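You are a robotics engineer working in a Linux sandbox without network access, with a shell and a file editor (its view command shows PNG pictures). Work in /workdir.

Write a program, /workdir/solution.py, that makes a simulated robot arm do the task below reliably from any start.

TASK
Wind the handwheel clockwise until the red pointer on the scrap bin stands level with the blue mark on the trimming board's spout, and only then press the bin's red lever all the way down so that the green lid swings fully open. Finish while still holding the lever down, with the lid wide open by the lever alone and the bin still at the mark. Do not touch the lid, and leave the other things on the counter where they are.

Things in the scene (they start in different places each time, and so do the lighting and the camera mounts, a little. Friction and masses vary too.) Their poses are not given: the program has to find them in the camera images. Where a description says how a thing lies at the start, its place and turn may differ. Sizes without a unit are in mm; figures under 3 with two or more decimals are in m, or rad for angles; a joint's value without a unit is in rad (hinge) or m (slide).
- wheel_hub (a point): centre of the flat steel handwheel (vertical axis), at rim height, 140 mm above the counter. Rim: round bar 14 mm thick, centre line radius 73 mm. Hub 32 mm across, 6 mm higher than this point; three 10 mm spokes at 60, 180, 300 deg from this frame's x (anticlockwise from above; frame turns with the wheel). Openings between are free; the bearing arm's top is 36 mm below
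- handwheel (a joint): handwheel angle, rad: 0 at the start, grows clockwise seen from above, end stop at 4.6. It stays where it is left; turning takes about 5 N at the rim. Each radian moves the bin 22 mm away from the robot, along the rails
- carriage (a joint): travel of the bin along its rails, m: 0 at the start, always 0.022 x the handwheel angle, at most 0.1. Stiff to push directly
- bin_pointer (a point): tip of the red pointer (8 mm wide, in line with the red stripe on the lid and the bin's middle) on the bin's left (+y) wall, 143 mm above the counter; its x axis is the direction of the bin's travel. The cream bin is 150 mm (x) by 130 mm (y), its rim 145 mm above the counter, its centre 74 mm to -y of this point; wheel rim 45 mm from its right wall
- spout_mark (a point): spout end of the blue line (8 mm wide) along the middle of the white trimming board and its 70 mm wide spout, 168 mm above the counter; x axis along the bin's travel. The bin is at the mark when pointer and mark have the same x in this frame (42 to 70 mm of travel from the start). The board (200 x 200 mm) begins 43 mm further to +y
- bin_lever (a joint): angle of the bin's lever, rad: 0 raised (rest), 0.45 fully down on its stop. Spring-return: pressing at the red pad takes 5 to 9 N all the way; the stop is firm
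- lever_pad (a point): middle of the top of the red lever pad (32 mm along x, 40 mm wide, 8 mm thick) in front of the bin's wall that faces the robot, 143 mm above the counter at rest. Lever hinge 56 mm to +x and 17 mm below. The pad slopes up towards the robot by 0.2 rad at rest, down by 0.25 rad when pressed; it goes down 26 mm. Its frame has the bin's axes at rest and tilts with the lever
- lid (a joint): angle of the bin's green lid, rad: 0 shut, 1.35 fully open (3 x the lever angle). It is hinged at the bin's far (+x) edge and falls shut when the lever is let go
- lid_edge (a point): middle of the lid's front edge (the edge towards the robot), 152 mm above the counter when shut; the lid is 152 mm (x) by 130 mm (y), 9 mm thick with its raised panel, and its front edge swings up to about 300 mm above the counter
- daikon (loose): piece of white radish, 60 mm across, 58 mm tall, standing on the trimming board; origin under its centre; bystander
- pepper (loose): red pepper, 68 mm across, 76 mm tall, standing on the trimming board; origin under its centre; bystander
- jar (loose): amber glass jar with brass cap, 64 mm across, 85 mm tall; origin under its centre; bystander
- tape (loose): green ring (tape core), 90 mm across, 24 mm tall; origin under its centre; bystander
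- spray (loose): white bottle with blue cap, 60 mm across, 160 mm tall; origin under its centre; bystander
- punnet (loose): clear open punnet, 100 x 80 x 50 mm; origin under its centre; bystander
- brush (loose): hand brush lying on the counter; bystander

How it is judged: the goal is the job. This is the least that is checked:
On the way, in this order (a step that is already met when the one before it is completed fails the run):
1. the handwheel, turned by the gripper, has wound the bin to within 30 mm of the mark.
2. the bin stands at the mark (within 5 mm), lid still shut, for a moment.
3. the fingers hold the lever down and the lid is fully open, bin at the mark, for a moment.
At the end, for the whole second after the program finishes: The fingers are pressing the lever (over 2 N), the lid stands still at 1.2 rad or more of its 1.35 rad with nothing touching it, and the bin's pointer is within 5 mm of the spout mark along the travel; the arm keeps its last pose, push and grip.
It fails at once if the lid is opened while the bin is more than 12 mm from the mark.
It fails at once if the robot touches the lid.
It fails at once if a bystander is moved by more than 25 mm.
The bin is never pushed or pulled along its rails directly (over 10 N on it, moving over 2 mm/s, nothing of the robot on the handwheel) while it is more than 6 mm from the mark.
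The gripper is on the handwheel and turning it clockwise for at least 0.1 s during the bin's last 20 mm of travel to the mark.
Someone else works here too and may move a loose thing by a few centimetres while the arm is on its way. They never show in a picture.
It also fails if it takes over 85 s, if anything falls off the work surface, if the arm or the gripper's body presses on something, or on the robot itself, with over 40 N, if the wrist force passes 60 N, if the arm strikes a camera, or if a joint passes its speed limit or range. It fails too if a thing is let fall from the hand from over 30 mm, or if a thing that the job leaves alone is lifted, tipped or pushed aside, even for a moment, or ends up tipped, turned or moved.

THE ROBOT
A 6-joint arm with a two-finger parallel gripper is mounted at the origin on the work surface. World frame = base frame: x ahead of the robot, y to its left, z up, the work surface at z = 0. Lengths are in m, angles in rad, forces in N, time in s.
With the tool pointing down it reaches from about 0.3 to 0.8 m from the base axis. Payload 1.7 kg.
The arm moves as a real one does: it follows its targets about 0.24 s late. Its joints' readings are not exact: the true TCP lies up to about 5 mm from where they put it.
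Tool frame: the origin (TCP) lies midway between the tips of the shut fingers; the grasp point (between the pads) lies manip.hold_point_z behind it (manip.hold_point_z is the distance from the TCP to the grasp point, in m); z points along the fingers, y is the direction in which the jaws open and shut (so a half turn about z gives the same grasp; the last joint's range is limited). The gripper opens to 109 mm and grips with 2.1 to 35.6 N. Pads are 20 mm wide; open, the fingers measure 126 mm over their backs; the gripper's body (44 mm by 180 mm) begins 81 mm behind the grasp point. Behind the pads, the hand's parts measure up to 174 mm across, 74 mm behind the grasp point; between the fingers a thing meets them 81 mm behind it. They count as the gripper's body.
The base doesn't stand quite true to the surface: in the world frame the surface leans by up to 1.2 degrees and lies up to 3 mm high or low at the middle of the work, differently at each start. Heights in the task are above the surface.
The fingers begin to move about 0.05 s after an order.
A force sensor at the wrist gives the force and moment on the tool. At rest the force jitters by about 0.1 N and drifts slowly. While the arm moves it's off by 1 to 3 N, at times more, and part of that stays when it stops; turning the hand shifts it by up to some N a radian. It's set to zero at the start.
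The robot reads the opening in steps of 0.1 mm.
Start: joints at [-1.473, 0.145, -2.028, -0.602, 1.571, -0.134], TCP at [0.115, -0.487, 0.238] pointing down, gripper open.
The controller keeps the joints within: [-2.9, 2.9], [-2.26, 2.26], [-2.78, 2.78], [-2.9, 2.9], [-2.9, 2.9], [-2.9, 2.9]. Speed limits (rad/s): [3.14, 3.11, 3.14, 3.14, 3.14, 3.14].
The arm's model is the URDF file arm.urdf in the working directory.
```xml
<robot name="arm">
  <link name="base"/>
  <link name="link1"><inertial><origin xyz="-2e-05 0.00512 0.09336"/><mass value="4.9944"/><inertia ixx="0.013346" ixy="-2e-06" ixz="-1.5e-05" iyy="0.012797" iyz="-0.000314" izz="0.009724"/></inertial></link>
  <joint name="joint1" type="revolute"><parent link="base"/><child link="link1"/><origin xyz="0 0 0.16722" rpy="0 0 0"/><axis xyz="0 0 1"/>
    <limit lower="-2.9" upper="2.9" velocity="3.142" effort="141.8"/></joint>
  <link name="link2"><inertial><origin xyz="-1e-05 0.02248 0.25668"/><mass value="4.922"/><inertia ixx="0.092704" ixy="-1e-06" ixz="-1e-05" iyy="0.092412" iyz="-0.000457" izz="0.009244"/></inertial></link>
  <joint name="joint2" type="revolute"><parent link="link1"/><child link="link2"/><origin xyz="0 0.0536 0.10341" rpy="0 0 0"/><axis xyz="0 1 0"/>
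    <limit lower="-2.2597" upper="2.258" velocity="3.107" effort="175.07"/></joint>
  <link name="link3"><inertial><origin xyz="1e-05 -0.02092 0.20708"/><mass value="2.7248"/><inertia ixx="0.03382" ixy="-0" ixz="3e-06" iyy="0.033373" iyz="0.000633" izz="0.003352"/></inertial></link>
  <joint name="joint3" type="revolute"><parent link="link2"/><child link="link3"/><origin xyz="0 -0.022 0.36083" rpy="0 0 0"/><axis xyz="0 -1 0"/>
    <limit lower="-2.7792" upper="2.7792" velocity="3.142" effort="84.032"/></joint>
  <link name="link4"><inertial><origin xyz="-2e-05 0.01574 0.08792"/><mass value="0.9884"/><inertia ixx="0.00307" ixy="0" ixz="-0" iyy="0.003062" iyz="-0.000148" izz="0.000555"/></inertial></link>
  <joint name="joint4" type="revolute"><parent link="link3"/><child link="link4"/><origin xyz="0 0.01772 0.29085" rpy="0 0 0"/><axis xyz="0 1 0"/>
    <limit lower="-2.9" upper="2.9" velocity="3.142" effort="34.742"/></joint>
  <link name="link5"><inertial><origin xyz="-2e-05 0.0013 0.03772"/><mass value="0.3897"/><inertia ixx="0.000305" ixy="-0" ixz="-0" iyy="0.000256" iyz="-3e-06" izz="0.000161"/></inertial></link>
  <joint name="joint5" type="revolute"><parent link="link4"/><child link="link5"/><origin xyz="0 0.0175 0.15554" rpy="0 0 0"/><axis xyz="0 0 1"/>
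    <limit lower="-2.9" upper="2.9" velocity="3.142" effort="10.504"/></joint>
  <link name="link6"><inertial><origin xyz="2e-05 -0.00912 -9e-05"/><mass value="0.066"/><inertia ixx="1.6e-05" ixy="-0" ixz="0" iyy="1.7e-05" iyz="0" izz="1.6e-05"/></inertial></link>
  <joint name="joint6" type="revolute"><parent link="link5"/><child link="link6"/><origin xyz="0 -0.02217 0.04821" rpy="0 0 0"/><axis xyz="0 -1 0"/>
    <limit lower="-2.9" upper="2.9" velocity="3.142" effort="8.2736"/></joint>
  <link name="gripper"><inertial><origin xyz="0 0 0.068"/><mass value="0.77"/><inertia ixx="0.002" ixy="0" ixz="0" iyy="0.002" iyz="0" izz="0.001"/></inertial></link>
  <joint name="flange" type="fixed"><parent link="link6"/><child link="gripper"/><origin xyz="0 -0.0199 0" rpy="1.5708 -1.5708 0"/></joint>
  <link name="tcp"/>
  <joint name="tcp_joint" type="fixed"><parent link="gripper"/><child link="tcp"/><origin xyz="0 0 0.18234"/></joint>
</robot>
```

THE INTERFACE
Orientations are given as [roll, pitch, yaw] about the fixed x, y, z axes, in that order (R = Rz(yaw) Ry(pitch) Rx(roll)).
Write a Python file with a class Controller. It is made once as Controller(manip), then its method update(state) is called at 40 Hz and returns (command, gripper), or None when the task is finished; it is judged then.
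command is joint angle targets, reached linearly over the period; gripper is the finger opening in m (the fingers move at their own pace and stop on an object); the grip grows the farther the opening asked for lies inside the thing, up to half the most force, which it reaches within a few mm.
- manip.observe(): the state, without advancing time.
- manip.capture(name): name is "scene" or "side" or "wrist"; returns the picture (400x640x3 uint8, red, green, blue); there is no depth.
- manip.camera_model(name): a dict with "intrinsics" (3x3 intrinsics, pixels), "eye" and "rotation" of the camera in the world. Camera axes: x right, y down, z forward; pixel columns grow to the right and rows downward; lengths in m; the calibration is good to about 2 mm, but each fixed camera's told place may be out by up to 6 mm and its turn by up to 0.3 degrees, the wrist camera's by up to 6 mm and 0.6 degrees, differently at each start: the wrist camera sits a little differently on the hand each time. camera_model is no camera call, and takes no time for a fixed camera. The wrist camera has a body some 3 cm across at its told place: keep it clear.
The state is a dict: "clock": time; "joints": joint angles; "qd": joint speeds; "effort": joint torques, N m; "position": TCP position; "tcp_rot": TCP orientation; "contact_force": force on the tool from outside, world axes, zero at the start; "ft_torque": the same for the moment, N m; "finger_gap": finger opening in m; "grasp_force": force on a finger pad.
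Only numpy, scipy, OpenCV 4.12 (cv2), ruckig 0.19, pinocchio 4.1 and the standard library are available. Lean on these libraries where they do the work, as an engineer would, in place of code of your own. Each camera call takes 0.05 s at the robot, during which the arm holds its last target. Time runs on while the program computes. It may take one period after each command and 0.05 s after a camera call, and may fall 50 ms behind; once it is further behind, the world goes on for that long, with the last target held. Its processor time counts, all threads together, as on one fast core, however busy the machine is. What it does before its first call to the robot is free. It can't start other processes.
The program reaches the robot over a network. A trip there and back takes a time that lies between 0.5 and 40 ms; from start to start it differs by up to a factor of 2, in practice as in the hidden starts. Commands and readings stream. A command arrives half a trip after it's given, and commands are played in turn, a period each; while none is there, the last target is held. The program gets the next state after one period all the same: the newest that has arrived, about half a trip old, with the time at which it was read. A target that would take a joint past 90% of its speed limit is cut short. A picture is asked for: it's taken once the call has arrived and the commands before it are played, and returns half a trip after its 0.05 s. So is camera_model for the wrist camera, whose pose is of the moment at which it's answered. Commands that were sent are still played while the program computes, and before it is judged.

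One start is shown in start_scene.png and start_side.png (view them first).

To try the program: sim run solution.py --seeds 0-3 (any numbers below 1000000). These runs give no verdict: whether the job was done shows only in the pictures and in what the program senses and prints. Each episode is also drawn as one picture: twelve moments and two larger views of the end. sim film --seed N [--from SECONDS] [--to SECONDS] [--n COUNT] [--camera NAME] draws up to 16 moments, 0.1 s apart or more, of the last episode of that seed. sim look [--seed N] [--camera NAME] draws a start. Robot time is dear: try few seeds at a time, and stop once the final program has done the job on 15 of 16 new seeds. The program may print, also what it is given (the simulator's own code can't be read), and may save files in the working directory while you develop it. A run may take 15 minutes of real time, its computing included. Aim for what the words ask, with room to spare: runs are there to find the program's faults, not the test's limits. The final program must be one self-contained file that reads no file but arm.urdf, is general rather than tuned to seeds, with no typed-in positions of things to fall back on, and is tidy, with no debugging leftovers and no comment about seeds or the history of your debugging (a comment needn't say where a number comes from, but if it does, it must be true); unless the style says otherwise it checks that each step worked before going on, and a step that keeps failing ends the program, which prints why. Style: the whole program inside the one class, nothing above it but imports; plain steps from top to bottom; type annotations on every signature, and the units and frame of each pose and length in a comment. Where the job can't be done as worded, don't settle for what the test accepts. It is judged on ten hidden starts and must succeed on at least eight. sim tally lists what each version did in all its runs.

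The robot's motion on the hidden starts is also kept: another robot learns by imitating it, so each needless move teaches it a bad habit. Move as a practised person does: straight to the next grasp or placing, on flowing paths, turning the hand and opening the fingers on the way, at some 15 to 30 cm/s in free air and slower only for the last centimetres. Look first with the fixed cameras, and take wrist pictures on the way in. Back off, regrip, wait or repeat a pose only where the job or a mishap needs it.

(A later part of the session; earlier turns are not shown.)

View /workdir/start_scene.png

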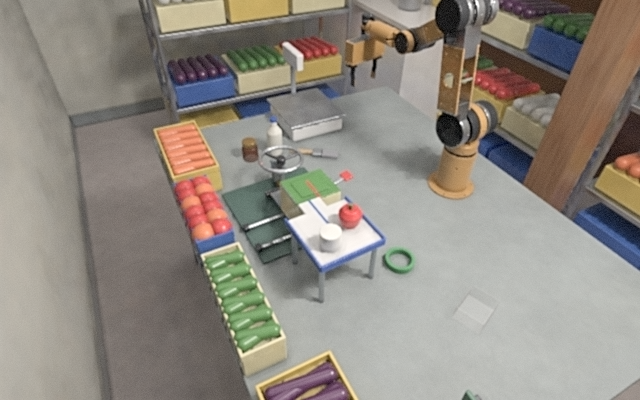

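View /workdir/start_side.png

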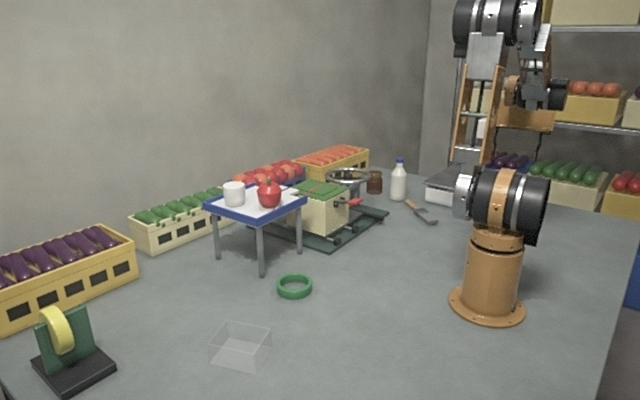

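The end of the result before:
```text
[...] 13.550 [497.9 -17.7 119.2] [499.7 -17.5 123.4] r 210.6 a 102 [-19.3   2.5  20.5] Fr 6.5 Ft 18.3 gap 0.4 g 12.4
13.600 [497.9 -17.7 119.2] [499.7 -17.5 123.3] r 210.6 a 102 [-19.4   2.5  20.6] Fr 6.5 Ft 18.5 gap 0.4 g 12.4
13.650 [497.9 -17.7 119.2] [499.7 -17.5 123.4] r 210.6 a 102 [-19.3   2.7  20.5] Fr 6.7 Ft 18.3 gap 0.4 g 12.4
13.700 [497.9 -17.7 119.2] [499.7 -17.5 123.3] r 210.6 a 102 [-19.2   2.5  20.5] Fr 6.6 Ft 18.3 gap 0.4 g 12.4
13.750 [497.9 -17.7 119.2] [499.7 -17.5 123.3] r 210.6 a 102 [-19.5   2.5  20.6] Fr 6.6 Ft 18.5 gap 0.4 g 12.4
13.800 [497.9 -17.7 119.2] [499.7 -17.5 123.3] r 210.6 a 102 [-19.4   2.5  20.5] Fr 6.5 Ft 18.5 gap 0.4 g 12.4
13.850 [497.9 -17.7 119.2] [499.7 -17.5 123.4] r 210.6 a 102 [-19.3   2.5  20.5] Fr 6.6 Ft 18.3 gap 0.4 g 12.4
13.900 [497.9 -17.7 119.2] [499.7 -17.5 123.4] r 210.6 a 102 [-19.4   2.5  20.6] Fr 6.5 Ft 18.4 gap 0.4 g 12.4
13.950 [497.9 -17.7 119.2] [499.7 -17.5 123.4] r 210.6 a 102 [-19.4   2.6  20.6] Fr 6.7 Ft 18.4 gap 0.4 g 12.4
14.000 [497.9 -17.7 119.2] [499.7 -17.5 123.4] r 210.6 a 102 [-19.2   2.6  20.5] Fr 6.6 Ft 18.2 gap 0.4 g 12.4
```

View /workdir/pics/film_14_0.png

```bash
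cd /workdir; python3 -c "
from util import *
d=pickle.load(open('data/r_1.0062.pk','rb'))
w=[s['image'] for n,t,s in d['shots'] if n=='wrist']; sc=[s['image'] for n,t,s in d['shots'] if n=='scene']
cv2.imwrite('/tmp/m.png',np.vstack([cv2.resize(np.hstack(w[:2]),None,fx=1.5,fy=1.5),np.hstack([cv2.resize(i[160:260,250:370],(960,800),interpolation=cv2.INTER_CUBIC) for i in (sc[0],sc[-1])])])[:,:,::-1])"
```

View /tmp/m.png

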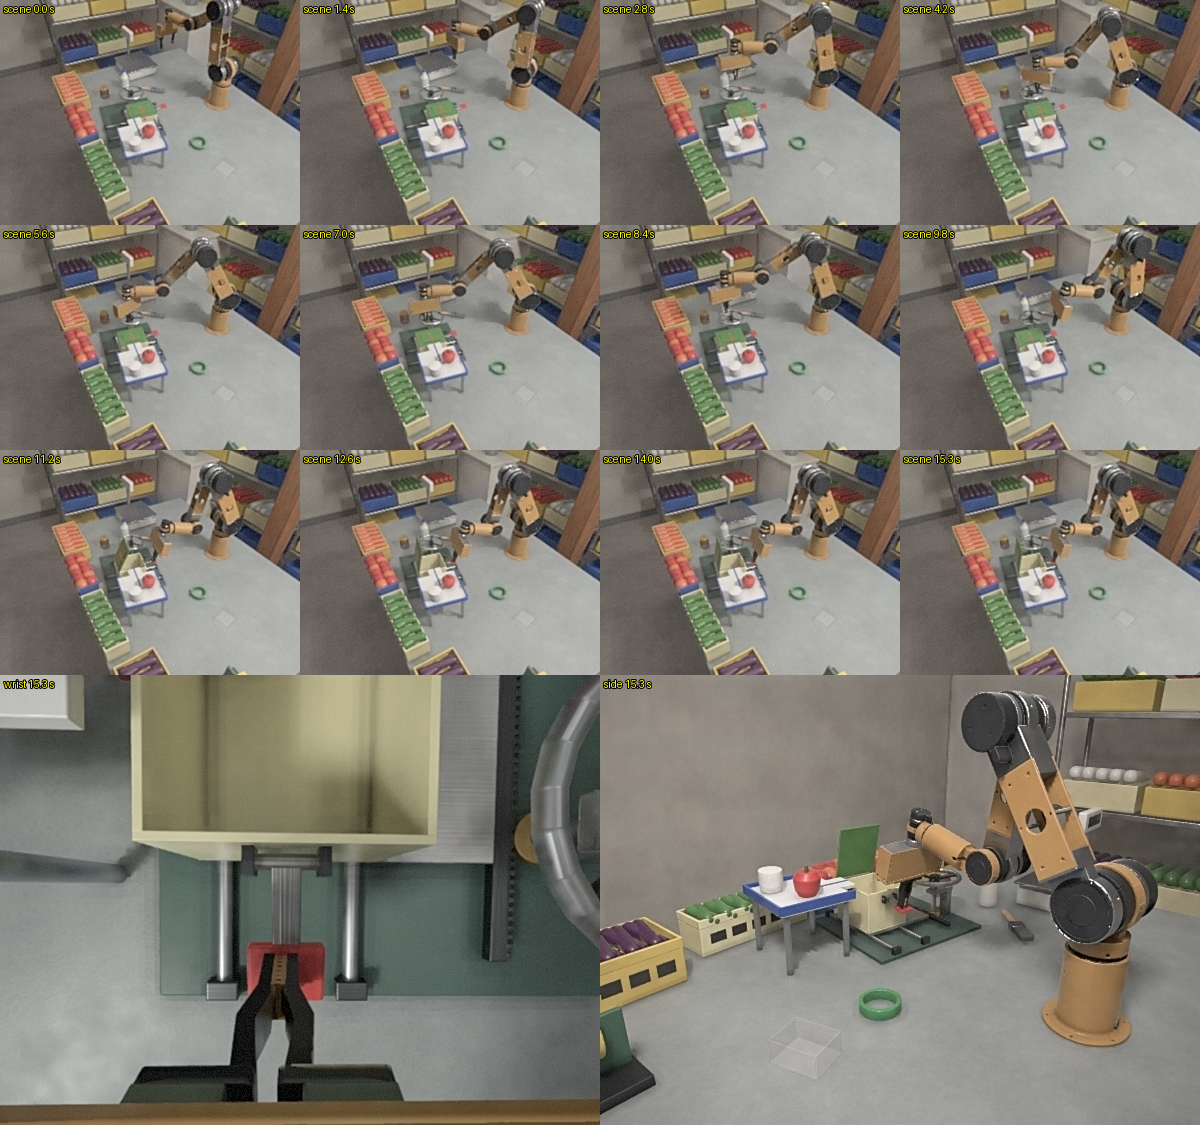

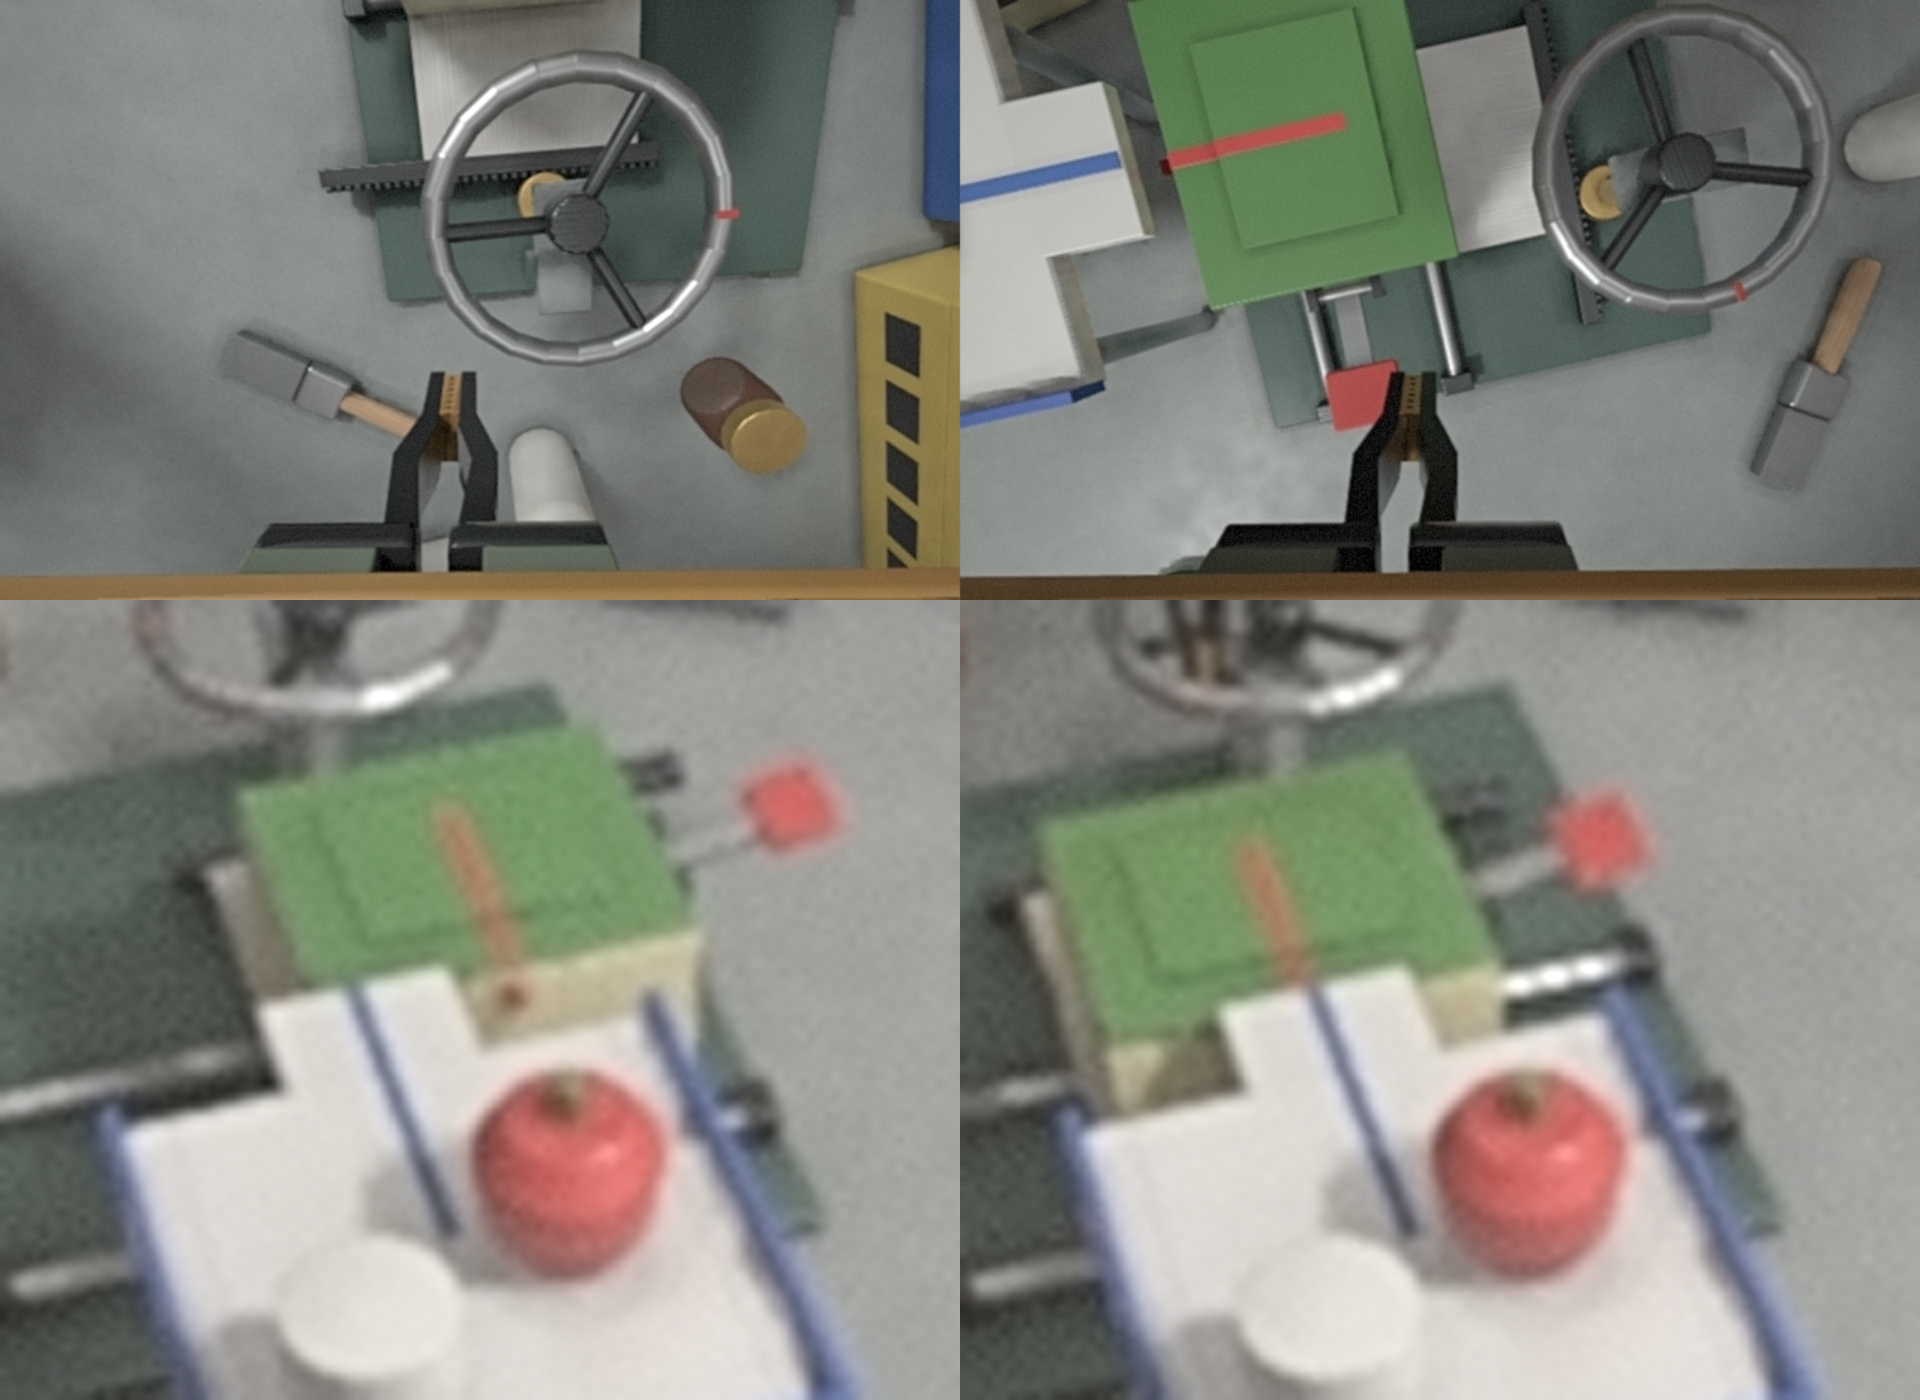

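```bash
cd /workdir; python3 - <<'E'
s=open('solution.py').read()
def rep(a,b):
    global s
    assert s.count(a)==1,a
    s=s.replace(a,b)
def block(a,b,new):
    global s
    i=s.index(a);j=s.index(b,i) if b else len(s); s=s[:i]+new+s[j:]
block("    def __init__","    # ------------------------------------------------------------------ geometry",'''    def __init__(self, manip: Any) -> None:
        self.manip = manip
        self.model = pin.buildModelFromUrdf("arm.urdf")
        self.data = self.model.createData()
        self.tcp_frame = self.model.getFrameId("tcp")
        self.state = manip.observe()

        self.joints = np.array(self.state["joints"])  # rad, last commanded
        self.pose = np.r_[self.state["position"], self.state["tcp_rot"][2], 0.0]  # last commanded
        self.plan = np.zeros((0, 5))  # pose increments still to be played, one each period
        self.trail = deque(maxlen=20)  # recent commands: clock (s) and TCP (m, world)
        self.readings = deque(maxlen=12)  # recent wrist forces: N, world
        self.tare = np.zeros(3)  # N, world: the reading in free air

        self.wrist_intrinsics, camera = self.told_camera("wrist")
        self.wrist_mount = self.tool_at(self.joints).actInv(camera)  # m, tool frame

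        # Found in the pictures.
        self.yaw = 0.0  # rad, world: the direction of the bin's travel
        self.mark = np.zeros(3)  # m, world: a point on the blue line, as the scene camera sees it
        self.goal = np.zeros(3)  # m, world, z = 0: the lid's centre when the bin is at the mark
        self.hub = np.zeros(3)  # m, world
        self.gap = 0.0  # m of travel still to go

        self.angle = 0.0  # rad, world: the fingers' commanded bearing from the hub
        self.rate = 0.0  # rad/s, of that bearing
        self.slack = 0.0  # rad that the fingers can go clockwise before they meet a spoke
        self.steps = self.job()

    def update(self, state: dict[str, Any]) -> Command | None:
        self.state = state
        self.readings.append(state["contact_force"])
        try:
            return next(self.steps, None)
        except RuntimeError as why:
            print(f"Stopped: {why}.")
            return None

    # ------------------------------------------------------------------ the job

    def job(self) -> Steps:
        """The whole job; a step that goes wrong is tried again from above."""
        self.survey()
        self.calibrate_wrist_camera()
        for attempt in range(1, self.TRIES + 1):
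            try:
                if abs(self.gap) > self.AT_MARK:
                    yield from self.enter_wheel()
                    yield from self.wind_to_mark()
                    yield from self.leave_wheel()
                pad = yield from self.approach_lever()
                yield from self.press_lever(pad)
                break
            except RuntimeError as why:
                if attempt == self.TRIES:
                    raise
                print(f"Trying again: {why}.")
                yield from self.back_off()
        if not (self.lid_is_open("side") or self.lid_is_open("scene")):
            raise RuntimeError("the lever is held on its stop, but no camera shows the lid open")
        print(f"Done: lever held with {self.force()[2]:.0f} N, lid open, bin {1000 * self.gap:.1f} mm short of the mark.")

    def survey(self) -> None:
        """Finds the bin, the rails' direction and the mark with the scene camera."""
        for _ in range(self.TRIES):
            shot = self.shoot("scene")
            for centre, yaw in self.find_lids(shot):
                for _ in range(2):  # the second pass is square to the line found by the first
                    mark = self.find_mark(shot, centre + self.turn(yaw) @ [0.056, 0.0, 0.0], yaw, 0.04)
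                    yaw = yaw if mark is None else mark[1]
                stripe = self.find_stripe(shot, centre, yaw, 0.03)
                if mark is None or stripe is None:
                    continue
                self.mark, self.yaw = mark
                self.gap = self.along(self.mark - stripe[0])
                self.goal = centre + self.rig(self.along(self.mark - centre), 0.0, 0.0)
                self.hub = self.goal + self.rig(*self.WHEEL_FROM_BIN) + self.rig(-self.gap, 0.0, self.WHEEL_Z)
                if 0.03 < self.gap < 0.085:
                    return
        raise RuntimeError("the scene camera does not show the bin and the mark")

    def enter_wheel(self) -> Steps:
        """Dips the shut fingers into the wheel, just behind a spoke on the robot's side."""
        self.slack = 0.16  # some 7 mm
        behind = self.STANDOFF + self.slack  # rad
        self.add_line(self.at_height(self.on_sweep(self.yaw + np.pi + behind), self.CRUISE_Z), 0.28)
        yield from self.play(leave=0.1)
        self.hub, spoke = yield from self.look("wrist", self.find_wheel, "the handwheel")

        lowest = self.yaw + np.pi / 2  # rad; this choice of spoke keeps the last joint within its range
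        self.angle, self.rate = lowest + (spoke - lowest) % self.SPOKE_PITCH + behind, 0.0
        entry = self.on_sweep(self.angle)
        self.add_line(self.at_height(entry, self.CRUISE_Z), 0.2)
        yield from self.play(leave=0.5)
        self.add_line(self.at_height(entry, self.hub[2] + 0.02), 0.18)
        yield from self.play(leave=0.35)
        self.tare = np.median(self.readings, axis=0)
        self.add_line(entry, 0.07)
        yield from self.play(leave=0.2, limit=12.0)

    def wind_to_mark(self) -> Steps:
        """Sweeps the spoke round until the scene camera shows the stripe level with the mark."""
        free_play = self.SPOKE_PITCH - 2 * self.STANDOFF  # rad, from one spoke to the next
        start = self.angle
        for _ in range(self.TRIES):
            slack_after = 0.0 if self.gap > 0 else free_play  # going back, the fingers push the other spoke
            end = start - self.slack + slack_after - self.gap / self.TRAVEL_PER_RAD
            self.slack = slack_after
            if self.gap > 0.02:  # a picture taken while slowing down sets the exact end
                yield from self.sweep(end, within=0.55)
                gap, tcp = yield from self.look("scene", self.find_gap, "the lid's stripe")
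                print("mid", gap, self.bearing(tcp) - gap / self.TRAVEL_PER_RAD - end)
                end = self.bearing(tcp) - gap / self.TRAVEL_PER_RAD
            yield from self.sweep(end, within=0.025)
            self.gap, tcp = yield from self.look("scene", self.find_gap, "the lid's stripe")
            print("end", self.gap)
            if abs(self.gap) <= self.AT_MARK:
                return
            start = self.bearing(tcp)
        raise RuntimeError("the wheel does not bring the bin to the mark")

    def leave_wheel(self) -> Steps:
        """Eases off the spoke and lifts the fingers out of the wheel."""
        clear = self.on_sweep(self.bearing(self.state["position"]) + (-0.08 if self.slack else 0.08))
        self.add_line(clear, 0.06)
        yield from self.play(leave=0.3)
        self.add_line(self.at_height(clear, self.CRUISE_Z), 0.2)
        yield from self.play(leave=0.55)

    def approach_lever(self) -> Steps:
        """Goes over the lever and checks the mark from there. Returns the pad's middle (m, world)."""
        over = self.goal + self.rig(*self.PAD_FROM_BIN) + self.rig(-0.025, 0.0, self.CRUISE_Z)  # pad in view
        self.add_line(np.r_[over, self.yaw, self.PRESS_LEAN], 0.25)
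        yield from self.play(leave=0.1)
        pad, gap = yield from self.look("wrist", self.find_pad, "the lever's pad")
        # The close view overrules the far one: the scene camera's mark is shifted to agree with it.
        self.mark, self.gap = self.mark + self.rig(gap - self.gap, 0.0, 0.0), gap
        if abs(gap) > self.AT_MARK + 0.001:
            raise RuntimeError(f"the wrist camera shows the bin {1000 * abs(gap):.1f} mm off the mark")
        return pad

    def press_lever(self, pad: np.ndarray) -> Steps:
        """Presses the pad (m, world) down until the force shows the lever firmly on its stop."""
        top = np.r_[pad, self.yaw, self.PRESS_LEAN]
        down = np.r_[self.rig(-0.15, 0.0, -1.0), 0.0, 0.0]  # pose change for each m down: along the pad's arc
        self.add_line(self.at_height(top - 0.02 * down, self.CRUISE_Z), 0.2)
        yield from self.play(leave=0.6)
        self.add_line(top - 0.02 * down, 0.18)
        yield from self.play(leave=0.35)
        self.tare = np.median(self.readings, axis=0)

        # Come down on the pad; the height at which it is felt tells where the stop will be.
        self.add_line(top + 0.018 * down, 0.05)
        deadline = self.state["clock"] + 2.0
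        while self.force()[2] < 3.0:
            if self.state["clock"] > deadline:
                raise RuntimeError("the fingers missed the lever")
            yield from self.tick()
        touched = self.state["position"][2]  # m, world
        if abs(touched - pad[2]) > 0.02:
            raise RuntimeError("the fingers met something other than the lever")
        self.add_line(top + (pad[2] - touched + self.LEVER_STROKE) * down, 0.05)
        yield from self.play(leave=0.1)

        # Creep the last millimetres, until the force rises clear of the spring's.
        firm = max(np.median(self.readings, axis=0)[2] - self.tare[2] + 3.0, 10.0)  # N
        print("touch", touched - pad[2], firm, self.tare)
        while self.force()[2] < firm:
            if touched - self.pose[2] > self.LEVER_STROKE + 0.015:
                raise RuntimeError("the fingers slipped off the lever")
            self.blend(0.006 * self.PERIOD * down[None])
            yield from self.tick()
        yield from self.settle()
        print("stroke", touched - self.state["position"][2], self.force())
        if self.force()[2] < firm - 2.0 or touched - self.state["position"][2] < self.LEVER_STROKE - 0.005:
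            raise RuntimeError("the lever is not held on its stop")

    def back_off(self) -> Steps:
        """After a mishap, rises clear of everything and measures the bin's gap afresh."""
        self.add_line(np.r_[self.state["position"][:2], self.CRUISE_Z, self.pose[3:]], 0.15)
        yield from self.play(leave=0.0, limit=np.inf)
        yield from self.settle()
        self.tare = np.median(self.readings, axis=0)
        self.gap, _ = yield from self.look("scene", self.find_gap, "the lid's stripe")

''')
rep("    @staticmethod\n    def at_height",'''    def bearing(self, point: np.ndarray) -> float:
        """The angle (rad) of a point (m, world) about the hub, within half a turn of self.angle."""
        x, y, _ = self.turn(self.angle).T @ (point - self.hub)
        return self.angle + float(np.arctan2(y, x))

    @staticmethod
    def at_height''')
block("    def add_leg","    # ------------------------------------------------------------------ pictures",'''    def blend(self, increments: np.ndarray) -> None:
        """Lays pose increments, one each period, over what is left of the plan: this rounds the corner."""
        self.plan = np.pad(self.plan, ((0, max(0, len(increments) - len(self.plan))), (0, 0)))
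        self.plan[:len(increments)] += increments

    def add_line(self, pose: np.ndarray, speed: float) -> None:
        """Plans a straight move from the plan's end to a pose, at up to speed (m/s)."""
        change = pose - self.pose - self.plan.sum(axis=0)
        length = max(np.linalg.norm(change[:3]), 0.14 * np.linalg.norm(change[3:]), 1e-4)  # m; 0.14 for each rad
        request, timing = ruckig.InputParameter(1), ruckig.Trajectory(1)
        request.target_position = [length]
        request.max_velocity, request.max_acceleration, request.max_jerk = [speed], [0.6], [4.0]
        ruckig.Ruckig(1).calculate(request, timing)
        times = np.minimum(np.arange(0.0, timing.duration + self.PERIOD, self.PERIOD), timing.duration)
        self.blend(np.outer(np.diff([timing.at_time(time)[0][0] for time in times]) / length, change))

    def sweep(self, end: float, within: float) -> Steps:
        """Circles the hub until the measured fingers are within (rad) of the bearing end (rad).

        The arm trails its targets and gives under load, so it is steered by where it is bound for:
        its measured place plus the commands that it has yet to follow.
        """
        top_rate, rate_step = 1.5, 8.0 * self.PERIOD  # rad/s, and the most that it changes in a period
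        deadline = self.state["clock"] + 3.0 + abs(end - self.angle) / top_rate
        while abs(end - self.bearing(self.state["position"])) > within:
            if self.state["clock"] > deadline:
                raise RuntimeError("the wheel will not turn")
            clocks, *places = np.transpose(self.trail)
            followed = [np.interp(self.state["clock"] - self.LAG, clocks, place) for place in places]
            error = end - self.bearing(self.state["position"] + self.pose[:3] - followed)
            self.rate += np.clip(np.clip(6.0 * error, -top_rate, top_rate) - self.rate, -rate_step, rate_step)
            before, self.angle = self.angle, self.angle + self.rate * self.PERIOD
            self.blend((self.on_sweep(self.angle) - self.on_sweep(before))[None])
            yield from self.tick()

    def play(self, leave: float, limit: float = FORCE_LIMIT) -> Steps:
        """Plays the plan but for its last leave (s), which the next move blends with."""
        while len(self.plan) > round(leave / self.PERIOD):
            yield from self.tick(limit)

    def settle(self) -> Steps:
        """Plays out the plan and lets the arm catch up with it."""
        for _ in range(len(self.plan) + round(1.5 * self.LAG / self.PERIOD)):
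            yield from self.tick()

    def tick(self, limit: float = FORCE_LIMIT) -> Steps:
        """Commands the plan's next period with shut fingers; stops short if the force passes limit (N)."""
        blocked = np.linalg.norm(self.force()) > limit
        if blocked:
            self.plan, self.pose[:3] = self.plan[:0], self.state["position"]
        self.pose, self.plan = self.pose + self.plan[:1].sum(axis=0), self.plan[1:]
        self.trail.append(np.r_[self.state["clock"], self.pose[:3]])
        target = pin.SE3(pin.rpy.rpyToMatrix(np.pi, -self.pose[4], self.pose[3]), self.pose[:3])
        for _ in range(3):
            error = pin.log6(self.tool_at(self.joints).actInv(target)).vector
            jacobian = pin.computeFrameJacobian(self.model, self.data, self.joints, self.tcp_frame)
            self.joints = self.joints + np.linalg.solve(jacobian, error)
        yield self.joints, 0.0
        if blocked:
            raise RuntimeError("the hand has run into something")

    def tool_at(self, joints: np.ndarray) -> pin.SE3:
        """The tool frame in the world (m) for joint angles (rad)."""
        pin.framesForwardKinematics(self.model, self.data, joints)
        return self.data.oMf[self.tcp_frame].copy()

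    def force(self) -> np.ndarray:
        """The force on the hand (N, world), less the tare and lone spikes."""
        return np.median(list(self.readings)[-3:], axis=0) - self.tare

''')
rep("""            yield from self.play(leave=0.0)
            yield from self.settle()
        raise""","""            yield from self.settle()
        raise""")
rep("""        self.wrist_intrinsics, camera = self.told_camera("wrist")
        self.wrist_mount = self.tool_at(self.state["joints"]).actInv(camera)  # m, tool frame
""","")
rep("    TRIES = 3\n","    LAG = 0.27  # s from giving a command to reading its result\n    FORCE_LIMIT = 35.0  # N\n    AT_MARK = 0.002  # m\n    TRIES = 3\n")
rep("    HOLD_FORCE = 15.0  # N, well above the lever's spring\n","")
rep("reach: float = 0.03)","reach: float)"); rep("reach: float = 0.025)","reach: float)")
block("        stripe, mark = self.find_stripe(shot, centre, self.yaw)",None,'''        pad = expected + self.rig(*pads[0][0])
        centre = centre + pad - expected
        stripe, mark = self.find_stripe(shot, centre, self.yaw, 0.025), self.find_mark(shot, centre, self.yaw, 0.025)
        if stripe is None or mark is None:
            print("no wrist gap", stripe, mark)
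            return pad, self.gap  # out of sight from here: the scene camera's reading stands
        rails = self.turn((stripe[1] + mark[1]) / 2)[:, 0]  # as this picture shows them
        print("pad", pads[0], "yaws", stripe[1] - self.yaw, mark[1] - self.yaw, "wrist gap", (mark[0] - stripe[0]) @ rails, "pad-stripe", self.turn(self.yaw).T @ (pad - stripe[0]))
        return pad, float((mark[0] - stripe[0]) @ rails)

    def lid_is_open(self, name: str) -> bool:
        """Whether a fixed camera shows green where the upper part of the wide open lid stands."""
        place = self.goal + self.rig(0.052, 0.0, 0.265)
        view = self.top_view(self.shoot(name), place, self.yaw, np.linspace(-0.004, 0.004, 5), np.linspace(-0.04, 0.04, 41))
        print("open", name, self.lid_green(view).mean())
        return bool(self.lid_green(view).mean() > 0.3)
''')
open('solution.py','w').write(s)
E
python3 mkdev.py; sim run dev.py --seeds 0,1,6;  python3 lg.py 1.0062 4.9 20 3
```

```text
seed 0: ran (12.97 s)
  peaks (forces smoothed over 0.04 s; joint_speed as a share of its limit): {'wrist_N': 22.1, 'joint_speed': 0.5}
  printed:
    wheel (12.5+6.5j) 1.016 0.6567762054227714 0.6317619624038572 59.076137873807596
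    mid 0.011100941267080347 0.01772992345694857
    end 0.0006516485025122507
    pad (array([0.00606491, 0.01064197, 0.        ]), np.float64(-0.03029372371576034)) yaws -0.011974715338276515 -0.025526323566181702 wrist gap 0.0011093495240076805 pad-stripe [-0.14054165 -0.012      -0.012     ]
    touch 0.004147368962908599 11.035763873489524 [-3.8224367  -1.38675012 -0.71467763]
    stroke 0.027979154864313127 [-6.30946623  1.66495342 20.25572415]
    open side 1.0
    Done: lever held with 20 N, lid open, bin 1.1 mm short of the mark.
    key 1.0062 t 11.62
seed 1: ran (12.85 s)
  peaks (forces smoothed over 0.04 s; joint_speed as a share of its limit): {'wrist_N': 19.7, 'joint_speed': 0.5}
  printed:
    wheel (-6-3.5j) 0.988 0.6153671124158353 0.7677486999446842 59.50756736884978
    mid 0.011211629148021214 0.011753993211811142
    end 0.0005187997078614583
    pad (array([-0.00960131, -0.00055886,  0.        ]), np.float64(-0.02221861981647658)) yaws -0.004531082851662427 -0.012479899361050678 wrist gap 0.0010886429123739309 pad-stripe [-0.14095487 -0.012      -0.012     ]
    touch 0.008871207487999244 10.0 [-0.09263333  3.1642414   0.62574012]
    stroke 0.028672697254980728 [-4.9467227  -1.52319946 18.25685468]
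    open side 1.0
    Done: lever held with 18 N, lid open, bin 1.1 mm short of the mark.
    key 1.0247 t 11.49
seed 6: ran (13.62 s)
  peaks (forces smoothed over 0.04 s; joint_speed as a share of its limit): {'wrist_N': 22.81, 'joint_speed': 0.5}
  printed:
    wheel (-3+5.5j) 1.02 0.7302814721406986 0.7610323212551784 59.60726441730012
    mid 0.011243271436602554 -0.005918731935831256
    end 0.00031195141773549906
    pad (array([-0.00648552,  0.00768054,  0.        ]), np.float64(-0.02127346394560746)) yaws -0.00798501097615572 -0.026555740842101785 wrist gap 0.0009306644976725395 pad-stripe [-0.13884412 -0.012      -0.012     ]
    touch 0.003807416462715457 12.6805701237678 [-2.1865614  -0.85093286 -0.13536683]
    stroke 0.028568388328276254 [-7.2467708   0.18199617 21.40503294]
    open side 1.0
    Done: lever held with 21 N, lid open, bin 0.9 mm short of the mark.
    key 1.0219 t 12.26
seed 0 drawn, picture: /workdir/pics/film_17_0.png
seed 1 drawn, picture: /workdir/pics/film_17_1.png
seed 6 drawn, picture: /workdir/pics/film_17_6.png
3 run
[ 543.6 -222.5  143.8] -0.19331507430278672
4.917 [ 560.2 -181.7  129.8] [ 541.1 -180.7  129.4] r 41.9 a 93 [-12.5  -1.9   6.6] Fr -1.1 Ft 12.6 gap 0.4 g 4.6
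4.992 [ 564.7 -183.9  129.8] [ 545.9 -180.7  129.3] r 41.8 a 87 [-12.2  -1.2   6.7] Fr -1.9 Ft 12.1 gap 0.4 g 4.5
5.067 [ 568.9 -186.5  129.8] [ 550.7 -181.3  129.3] r 41.8 a 80 [-12.9  -1.2   5.7] Fr -3.4 Ft 12.5 gap 0.4 g 4.5
5.142 [ 572.7 -189.5  129.8] [ 555.4 -182.5  129.2] r 41.7 a 74 [-14.5  -0.6   5.2] Fr -4.7 Ft 13.7 gap 0.4 g 4.4
5.217 [ 576.3 -193.   129.8] [ 559.9 -184.1  129.1] r 41.7 a 67 [-12.2   0.1   7.7] Fr -4.7 Ft 11.3 gap 0.4 g 4.3
5.292 [ 579.4 -196.9  129.8] [ 564.2 -185.9  129. ] r 42.0 a 61 [-12.    0.9   5.9] Fr -5.1 Ft 10.9 gap 0.4 g 4.2
5.367 [ 582.  -201.   129.8] [ 568.3 -187.6  128.6] r 42.7 a 55 [-12.3   2.    5.8] Fr -5.5 Ft 11.2 gap 0.4 g 4.0
5.442 [ 583.7 -204.4  129.8] [ 572.1 -189.3  128.1] r 43.8 a 49 [-11.8   2.8   5. ] Fr -5.6 Ft 10.8 gap 0.4 g 4.0
5.575 [ 584.8 -207.   129.8] [ 577.9 -194.   127.8] r 44.6 a 40 [-9.6  4.6  4.5] Fr -4.5 Ft 9.7 gap 0.4 g 3.6
5.650 [ 585.5 -209.1  129.8] [ 580.  -196.5  127.7] r 44.7 a 36 [-9.3  5.   4.5] Fr -4.6 Ft 9.5 gap 0.4 g 3.7
5.725 [ 586.  -210.8  129.8] [ 581.6 -198.7  127.7] r 44.8 a 32 [-7.3  5.   4.7] Fr -3.6 Ft 8.1 gap 0.4 g 3.7
5.800 [ 586.2 -211.5  129.8] [ 582.9 -200.9  127.7] r 44.8 a 29 [-7.3  6.1  3.6] Fr -3.5 Ft 8.8 gap 0.4 g 3.7
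5.875 [ 586.3 -211.8  129.8] [ 583.9 -202.9  127.7] r 44.9 a 26 [-6.3  5.7  3.6] Fr -3.1 Ft 7.9 gap 0.4 g 3.6
5.950 [ 586.4 -212.2  129.8] [ 584.7 -204.4  127.7] r 44.9 a 24 [-5.4  6.1  3.3] Fr -2.5 Ft 7.7 gap 0.4 g 3.5
6.025 [ 586.5 -212.5  129.8] [ 585.1 -205.5  127.7] r 44.9 a 22 [-5.8  6.8  3.2] Fr -2.8 Ft 8.5 gap 0.4 g 3.5
6.100 [ 586.5 -212.6  129.8] [ 585.5 -206.2  127.7] r 44.9 a 21 [-5.4  7.   2.7] Fr -2.4 Ft 8.5 gap 0.4 g 3.4
6.233 [ 586.5 -212.5  129.8] [ 585.8 -207.   127.7] r 44.9 a 20 [-5.2  6.1  2.6] Fr -2.8 Ft 7.5 gap 0.4 g 3.4
6.308 [ 586.3 -212.   129.8] [ 585.9 -207.3  127.7] r 44.9 a 20 [-5.1  6.4  2.3] Fr -2.7 Ft 7.8 gap 0.4 g 3.4
6.383 [ 585.9 -210.8  129.8] [ 585.9 -207.4  127.7] r 44.9 a 20 [-4.7  6.5  2.4] Fr -2.3 Ft 7.7 gap 0.4 g 3.4
6.458 [ 585.4 -209.5  129.8] [ 585.9 -207.4  127.7] r 44.9 a 20 [-4.7  6.4  2.4] Fr -2.3 Ft 7.6 gap 0.4 g 3.4
6.533 [ 584.9 -208.1  129.8] [ 585.9 -207.4  127.7] r 44.9 a 20 [-5.8  5.6  2.6] Fr -3.6 Ft 7.3 gap 0.4 g 3.1
6.608 [ 584.5 -206.8  129.8] [ 585.9 -207.5  127.7] r 44.9 a 20 [-5.3  5.3  1.7] Fr -3.3 Ft 6.7 gap 0.4 g 2.7
6.683 [ 584.  -205.5  129.9] [ 585.9 -207.5  127.7] r 44.9 a 20 [-2.9  4.1  1.3] Fr -1.4 Ft 4.9 gap 0.4 g 2.1
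6.758 [ 583.6 -204.3  131.2] [ 585.4 -207.3  127.3] r 44.5 a 20 [0.6 1.2 1.6] Fr 0.9 Ft 1.0 gap 0.4 g 0.7
6.833 [ 583.3 -203.6  135.1] [ 584.5 -206.9  126.3] r 43.8 a 21 [ 1.1 -0.5 -0.2] Fr 0.9 Ft -0.9 gap 0.4 g 0.0
6.908 [ 583.3 -203.5  142.4] [ 583.6 -205.8  125.8] r 43.3 a 23 [0.4 0.2 0.2] Fr 0.4 Ft -0.0 gap 0.4 g 0.0
6.983 [ 583.3 -203.5  153.1] [ 583.7 -205.   127.7] r 43.8 a 24 [ 0.6  0.  -0.7] Fr 0.5 Ft -0.2 gap 0.4 g 0.0
7.058 [ 583.3 -203.5  166.4] [ 583.9 -204.4  132. ] r 44.1 a 24 [ 0.6 -0.2 -0.1] Fr 0.5 Ft -0.5 gap 0.4 g 0.0
7.133 [ 582.9 -202.9  180.7] [ 581.8 -203.1  137.2] r 42.8 a 27 [ 0.1  0.3 -0.4] Fr 0.2 Ft 0.2 gap 0.4 g 0.0
7.208 [ 581.4 -200.5  194.3] [ 581.5 -202.8  146.7] r 42.8 a 27 [ 0.4  0.2 -0.6] Fr 0.4 Ft -0.1 gap 0.4 g 0.0
7.283 [ 578.  -195.3  205.6] [ 582.1 -202.7  158.8] r 43.2 a 27 [ 1.  -0.5 -0.7] Fr 0.7 Ft -0.9 gap 0.4 g 0.0
7.358 [ 572.7 -187.3  213.6] [ 581.8 -202.1  171.5] r 43.3 a 28 [ 1.1 -0.3  0.2] Fr 0.8 Ft -0.8 gap 0.4 g 0.0
7.433 [ 565.7 -176.5  218.2] [ 580.5 -199.9  184.1] r 43.3 a 31 [ 0.8 -0.1 -0.1] Fr 0.6 Ft -0.5 gap 0.4 g 0.0
7.508 [ 556.8 -162.9  219.8] [ 579.1 -196.2  196.9] r 44.1 a 37 [ 0.5 -0.  -0.1] Fr 0.4 Ft -0.3 gap 0.4 g 0.0
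7.583 [ 546.9 -147.7  220. ] [ 576.1 -190.1  207.8] r 45.9 a 45 [ 2.  -0.6  0. ] Fr 1.0 Ft -1.9 gap 0.4 g 0.0
7.658 [ 536.6 -132.   220. ] [ 568.5 -179.9  212.4] r 49.4 a 60 [-0.2 -0.6 -0.5] Fr -0.7 Ft -0.1 gap 0.4 g 0.0
7.733 [ 526.4 -116.3  220. ] [ 560.6 -167.7  215.6] r 57.3 a 73 [-0.4  0.9  0.1] Fr 0.7 Ft 0.6 gap 0.4 g 0.0
7.808 [ 516.1 -100.6  220. ] [ 552.1 -154.   217.6] r 69.0 a 83 [ 0.5  0.5 -0.6] Fr 0.6 Ft -0.4 gap 0.4 g 0.0
7.883 [505.9 -84.9 220. ] [ 542.9 -139.3  218.6] r 83.2 a 91 [-0.7  0.9  0.7] Fr 0.9 Ft 0.7 gap 0.4 g 0.0
7.958 [495.7 -69.3 220. ] [ 533.2 -124.1  219.2] r 98.9 a 96 [-1.4  0.3 -0.5] Fr 0.4 Ft 1.4 gap 0.4 g 0.0
8.033 [486.4 -55.  220. ] [ 523.4 -108.6  219.4] r 115.6 a 100 [-1.5 -0.6 -1. ] Fr -0.3 Ft 1.6 gap 0.4 g 0.0
8.108 [478.6 -43.1 220. ] [513.2 -93.6 219.5] r 132.4 a 103 [-2.2 -0.5  0.3] Fr 0.0 Ft 2.3 gap 0.4 g 0.0
8.183 [472.7 -34.  220. ] [503.3 -78.5 219.5] r 149.6 a 106 [-2.6  0.6 -0.5] Fr 1.2 Ft 2.4 gap 0.4 g 0.0
8.258 [468.6 -27.8 220. ] [493.9 -64.4 219.4] r 165.7 a 107 [-1.8 -0.7 -0.9] Fr -0.1 Ft 1.9 gap 0.4 g 0.0
8.333 [466.4 -24.4 220. ] [485.7 -52.3 219.4] r 179.8 a 109 [-2.9 -2.   0. ] Fr -1.0 Ft 3.4 gap 0.4 g 0.0
8.408 [465.7 -23.3 220. ] [478.9 -42.4 219.4] r 191.4 a 110 [-3.4 -0.9 -0.5] Fr 0.3 Ft 3.5 gap 0.4 g 0.0
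8.542 [466.3 -23.1 220. ] [470.9 -31.  219.4] r 204.8 a 111 [-3.4 -0.6 -1. ] Fr 0.6 Ft 3.4 gap 0.4 g 0.0
8.617 [469.2 -22.8 219.3] [468.6 -27.7 219.5] r 208.7 a 111 [-3.4 -2.1 -1.3] Fr -0.7 Ft 3.9 gap 0.4 g 0.0
8.692 [475.1 -22.2 216.4] [467.7 -25.8 219.8] r 210.8 a 111 [-3.7 -1.3 -0.9] Fr 0.1 Ft 3.9 gap 0.4 g 0.0
8.767 [482.8 -21.3 210.3] [468.2 -24.7 220.7] r 211.7 a 111 [-2.6 -1.4 -0.9] Fr -0.4 Ft 3.0 gap 0.4 g 0.0
8.842 [490.7 -20.5 201.2] [469.5 -23.6 220.2] r 212.3 a 110 [-4.1 -1.1 -0.7] Fr 0.4 Ft 4.2 gap 0.4 g 0.0
8.917 [496.9 -19.8 190.9] [473.4 -22.6 217.1] r 211.9 a 109 [-4.1 -1.4  0. ] Fr 0.0 Ft 4.3 gap 0.4 g 0.0
8.992 [500.2 -19.4 180.9] [479.7 -21.7 212. ] r 210.8 a 108 [-3.7 -1.9  0.5] Fr -0.7 Ft 4.1 gap 0.4 g 0.0
9.067 [500.9 -19.3 171.9] [486.  -20.7 204.5] r 209.8 a 106 [-3.9 -2.  -0.2] Fr -0.9 Ft 4.3 gap 0.4 g 0.0
9.142 [500.5 -19.2 164.3] [491.4 -19.9 195.4] r 209.3 a 104 [-2.6 -1.2 -0.2] Fr -0.5 Ft 2.8 gap 0.4 g 0.0
9.217 [499.9 -19.1 159. ] [495.  -19.4 185.8] r 208.9 a 103 [-3.8 -2.  -1.4] Fr -1.0 Ft 4.2 gap 0.4 g 0.0
9.292 [499.4 -19.  155.1] [497.9 -19.2 177.5] r 208.4 a 103 [-2.7 -1.5 -1.5] Fr -0.9 Ft 3.0 gap 0.4 g 0.0
9.367 [498.8 -18.9 151.4] [500.3 -19.2 171. ] r 207.9 a 102 [-2.9 -1.1 -1.1] Fr -0.5 Ft 3.0 gap 0.4 g 0.0
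9.442 [498.3 -18.8 147.7] [500.8 -19.1 164.9] r 207.9 a 102 [-3.7 -1.  -0.2] Fr -0.2 Ft 3.8 gap 0.4 g 0.0
9.517 [497.7 -18.7 143.9] [500.7 -18.9 159.9] r 208.0 a 102 [-3.5 -1.3 -1.2] Fr -0.6 Ft 3.7 gap 0.4 g 0.0
9.592 [497.2 -18.6 140.2] [500.3 -18.9 155.6] r 208.1 a 102 [-2.9 -1.5 -0.3] Fr -0.8 Ft 3.1 gap 0.4 g 0.0
9.667 [496.7 -18.4 136.5] [500.  -18.8 152. ] r 208.3 a 102 [-8.2 -1.1  8.6] Fr 0.6 Ft 8.2 gap 0.4 g 3.4
9.742 [496.1 -18.3 132.6] [499.5 -18.7 148.4] r 208.5 a 102 [-9.4 -0.4  7.2] Fr 1.6 Ft 9.3 gap 0.4 g 3.5
9.817 [495.4 -18.2 128.2] [498.7 -18.5 144.4] r 208.9 a 102 [-9.5 -0.1  7.3] Fr 1.9 Ft 9.3 gap 0.4 g 3.8
9.892 [495.  -18.1 125.5] [498.2 -18.4 140.6] r 209.1 a 103 [-9.8 -0.4  7.1] Fr 1.8 Ft 9.7 gap 0.4 g 3.8
9.967 [494.9 -18.1 124.5] [497.8 -18.3 136.8] r 209.3 a 103 [-7.9 -0.4  6. ] Fr 1.3 Ft 7.8 gap 0.4 g 3.7
10.042 [494.8 -18.1 124.1] [497.6 -18.2 133.3] r 209.4 a 103 [-4.4  0.1  5.5] Fr 1.1 Ft 4.3 gap 0.4 g 3.3
10.117 [494.8 -18.1 123.6] [497.6 -18.2 130.7] r 209.4 a 103 [-1.4 -0.3  5.3] Fr 0.1 Ft 1.4 gap 0.4 g 3.1
10.192 [494.7 -18.1 123.2] [497.7 -18.2 129.2] r 209.4 a 103 [-0.8 -0.1  5.7] Fr 0.1 Ft 0.8 gap 0.4 g 3.0
10.267 [494.6 -18.1 122.7] [497.7 -18.2 128.3] r 209.4 a 103 [-0.6 -0.7  5.4] Fr -0.5 Ft 0.7 gap 0.4 g 3.0
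10.342 [494.6 -18.  122.3] [497.8 -18.2 127.7] r 209.3 a 103 [-0.1 -0.7  5.7] Fr -0.7 Ft 0.3 gap 0.4 g 2.9
10.417 [494.5 -18.  121.8] [497.8 -18.2 127.2] r 209.3 a 103 [ 0.1 -0.5  6.1] Fr -0.5 Ft 0.0 gap 0.4 g 2.9
10.492 [494.4 -18.  121.4] [497.9 -18.2 126.8] r 209.3 a 103 [ 0.5 -0.6  5.8] Fr -0.7 Ft -0.4 gap 0.4 g 2.9
10.567 [494.4 -18.  120.9] [497.9 -18.2 126.4] r 209.3 a 103 [ 0.8 -0.7  5.9] Fr -0.8 Ft -0.6 gap 0.4 g 2.9
10.642 [494.3 -18.  120.5] [497.9 -18.2 126.1] r 209.3 a 103 [ 0.7 -0.9  6.2] Fr -1.0 Ft -0.5 gap 0.4 g 3.0
10.717 [494.2 -18.  120. ] [497.8 -18.2 125.6] r 209.3 a 103 [ 1.1 -1.   6.5] Fr -1.2 Ft -0.9 gap 0.4 g 2.8
10.792 [494.2 -18.  119.6] [497.9 -18.3 125.2] r 209.3 a 103 [ 0.9 -1.1  6.3] Fr -1.3 Ft -0.6 gap 0.4 g 2.8
10.867 [494.1 -17.9 119.1] [497.8 -18.3 124.8] r 209.3 a 103 [ 1.1 -1.1  6.4] Fr -1.3 Ft -0.8 gap 0.4 g 2.8
10.942 [494.  -17.9 118.7] [497.8 -18.2 124.4] r 209.3 a 103 [ 1.2 -1.3  6.1] Fr -1.5 Ft -0.9 gap 0.4 g 2.8
11.017 [494.  -17.9 118.2] [497.7 -18.2 123.9] r 209.3 a 103 [ 1.3 -1.4  6.1] Fr -1.7 Ft -0.9 gap 0.4 g 2.8
11.092 [493.9 -17.9 117.8] [497.7 -18.2 123.5] r 209.4 a 103 [ 1.1 -1.6  6.1] Fr -1.8 Ft -0.7 gap 0.4 g 2.9
11.167 [493.8 -17.9 117.3] [497.7 -18.2 123.3] r 209.3 a 103 [-2.7 -1.  10.3] Fr -0.4 Ft 2.8 gap 0.4 g 5.3
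11.242 [493.8 -17.9 117.2] [497.8 -18.2 123.3] r 209.3 a 103 [-4.5 -0.7 12.7] Fr 0.3 Ft 4.6 gap 0.4 g 6.9
11.317 [493.8 -17.9 117.2] [497.8 -18.2 123.1] r 209.3 a 103 [-7.  -0.5 15.5] Fr 1.0 Ft 7.0 gap 0.4 g 8.5
11.392 [493.8 -17.9 117.2] [497.8 -18.2 123.1] r 209.3 a 103 [-8.7 -0.1 18. ] Fr 1.8 Ft 8.6 gap 0.4 g 9.8
11.467 [493.8 -17.9 117.2] [497.8 -18.3 123. ] r 209.3 a 103 [-9.7  0.1 18.8] Fr 2.2 Ft 9.5 gap 0.4 g 10.5
11.542 [493.8 -17.9 117.2] [497.8 -18.3 123. ] r 209.3 a 103 [-10.    0.2  19.3] Fr 2.3 Ft 9.7 gap 0.4 g 10.7
11.617 [493.8 -17.9 117.2] [497.9 -18.3 123. ] r 209.3 a 103 [-10.3   0.2  19.5] Fr 2.5 Ft 10.0 gap 0.4 g 10.9
```

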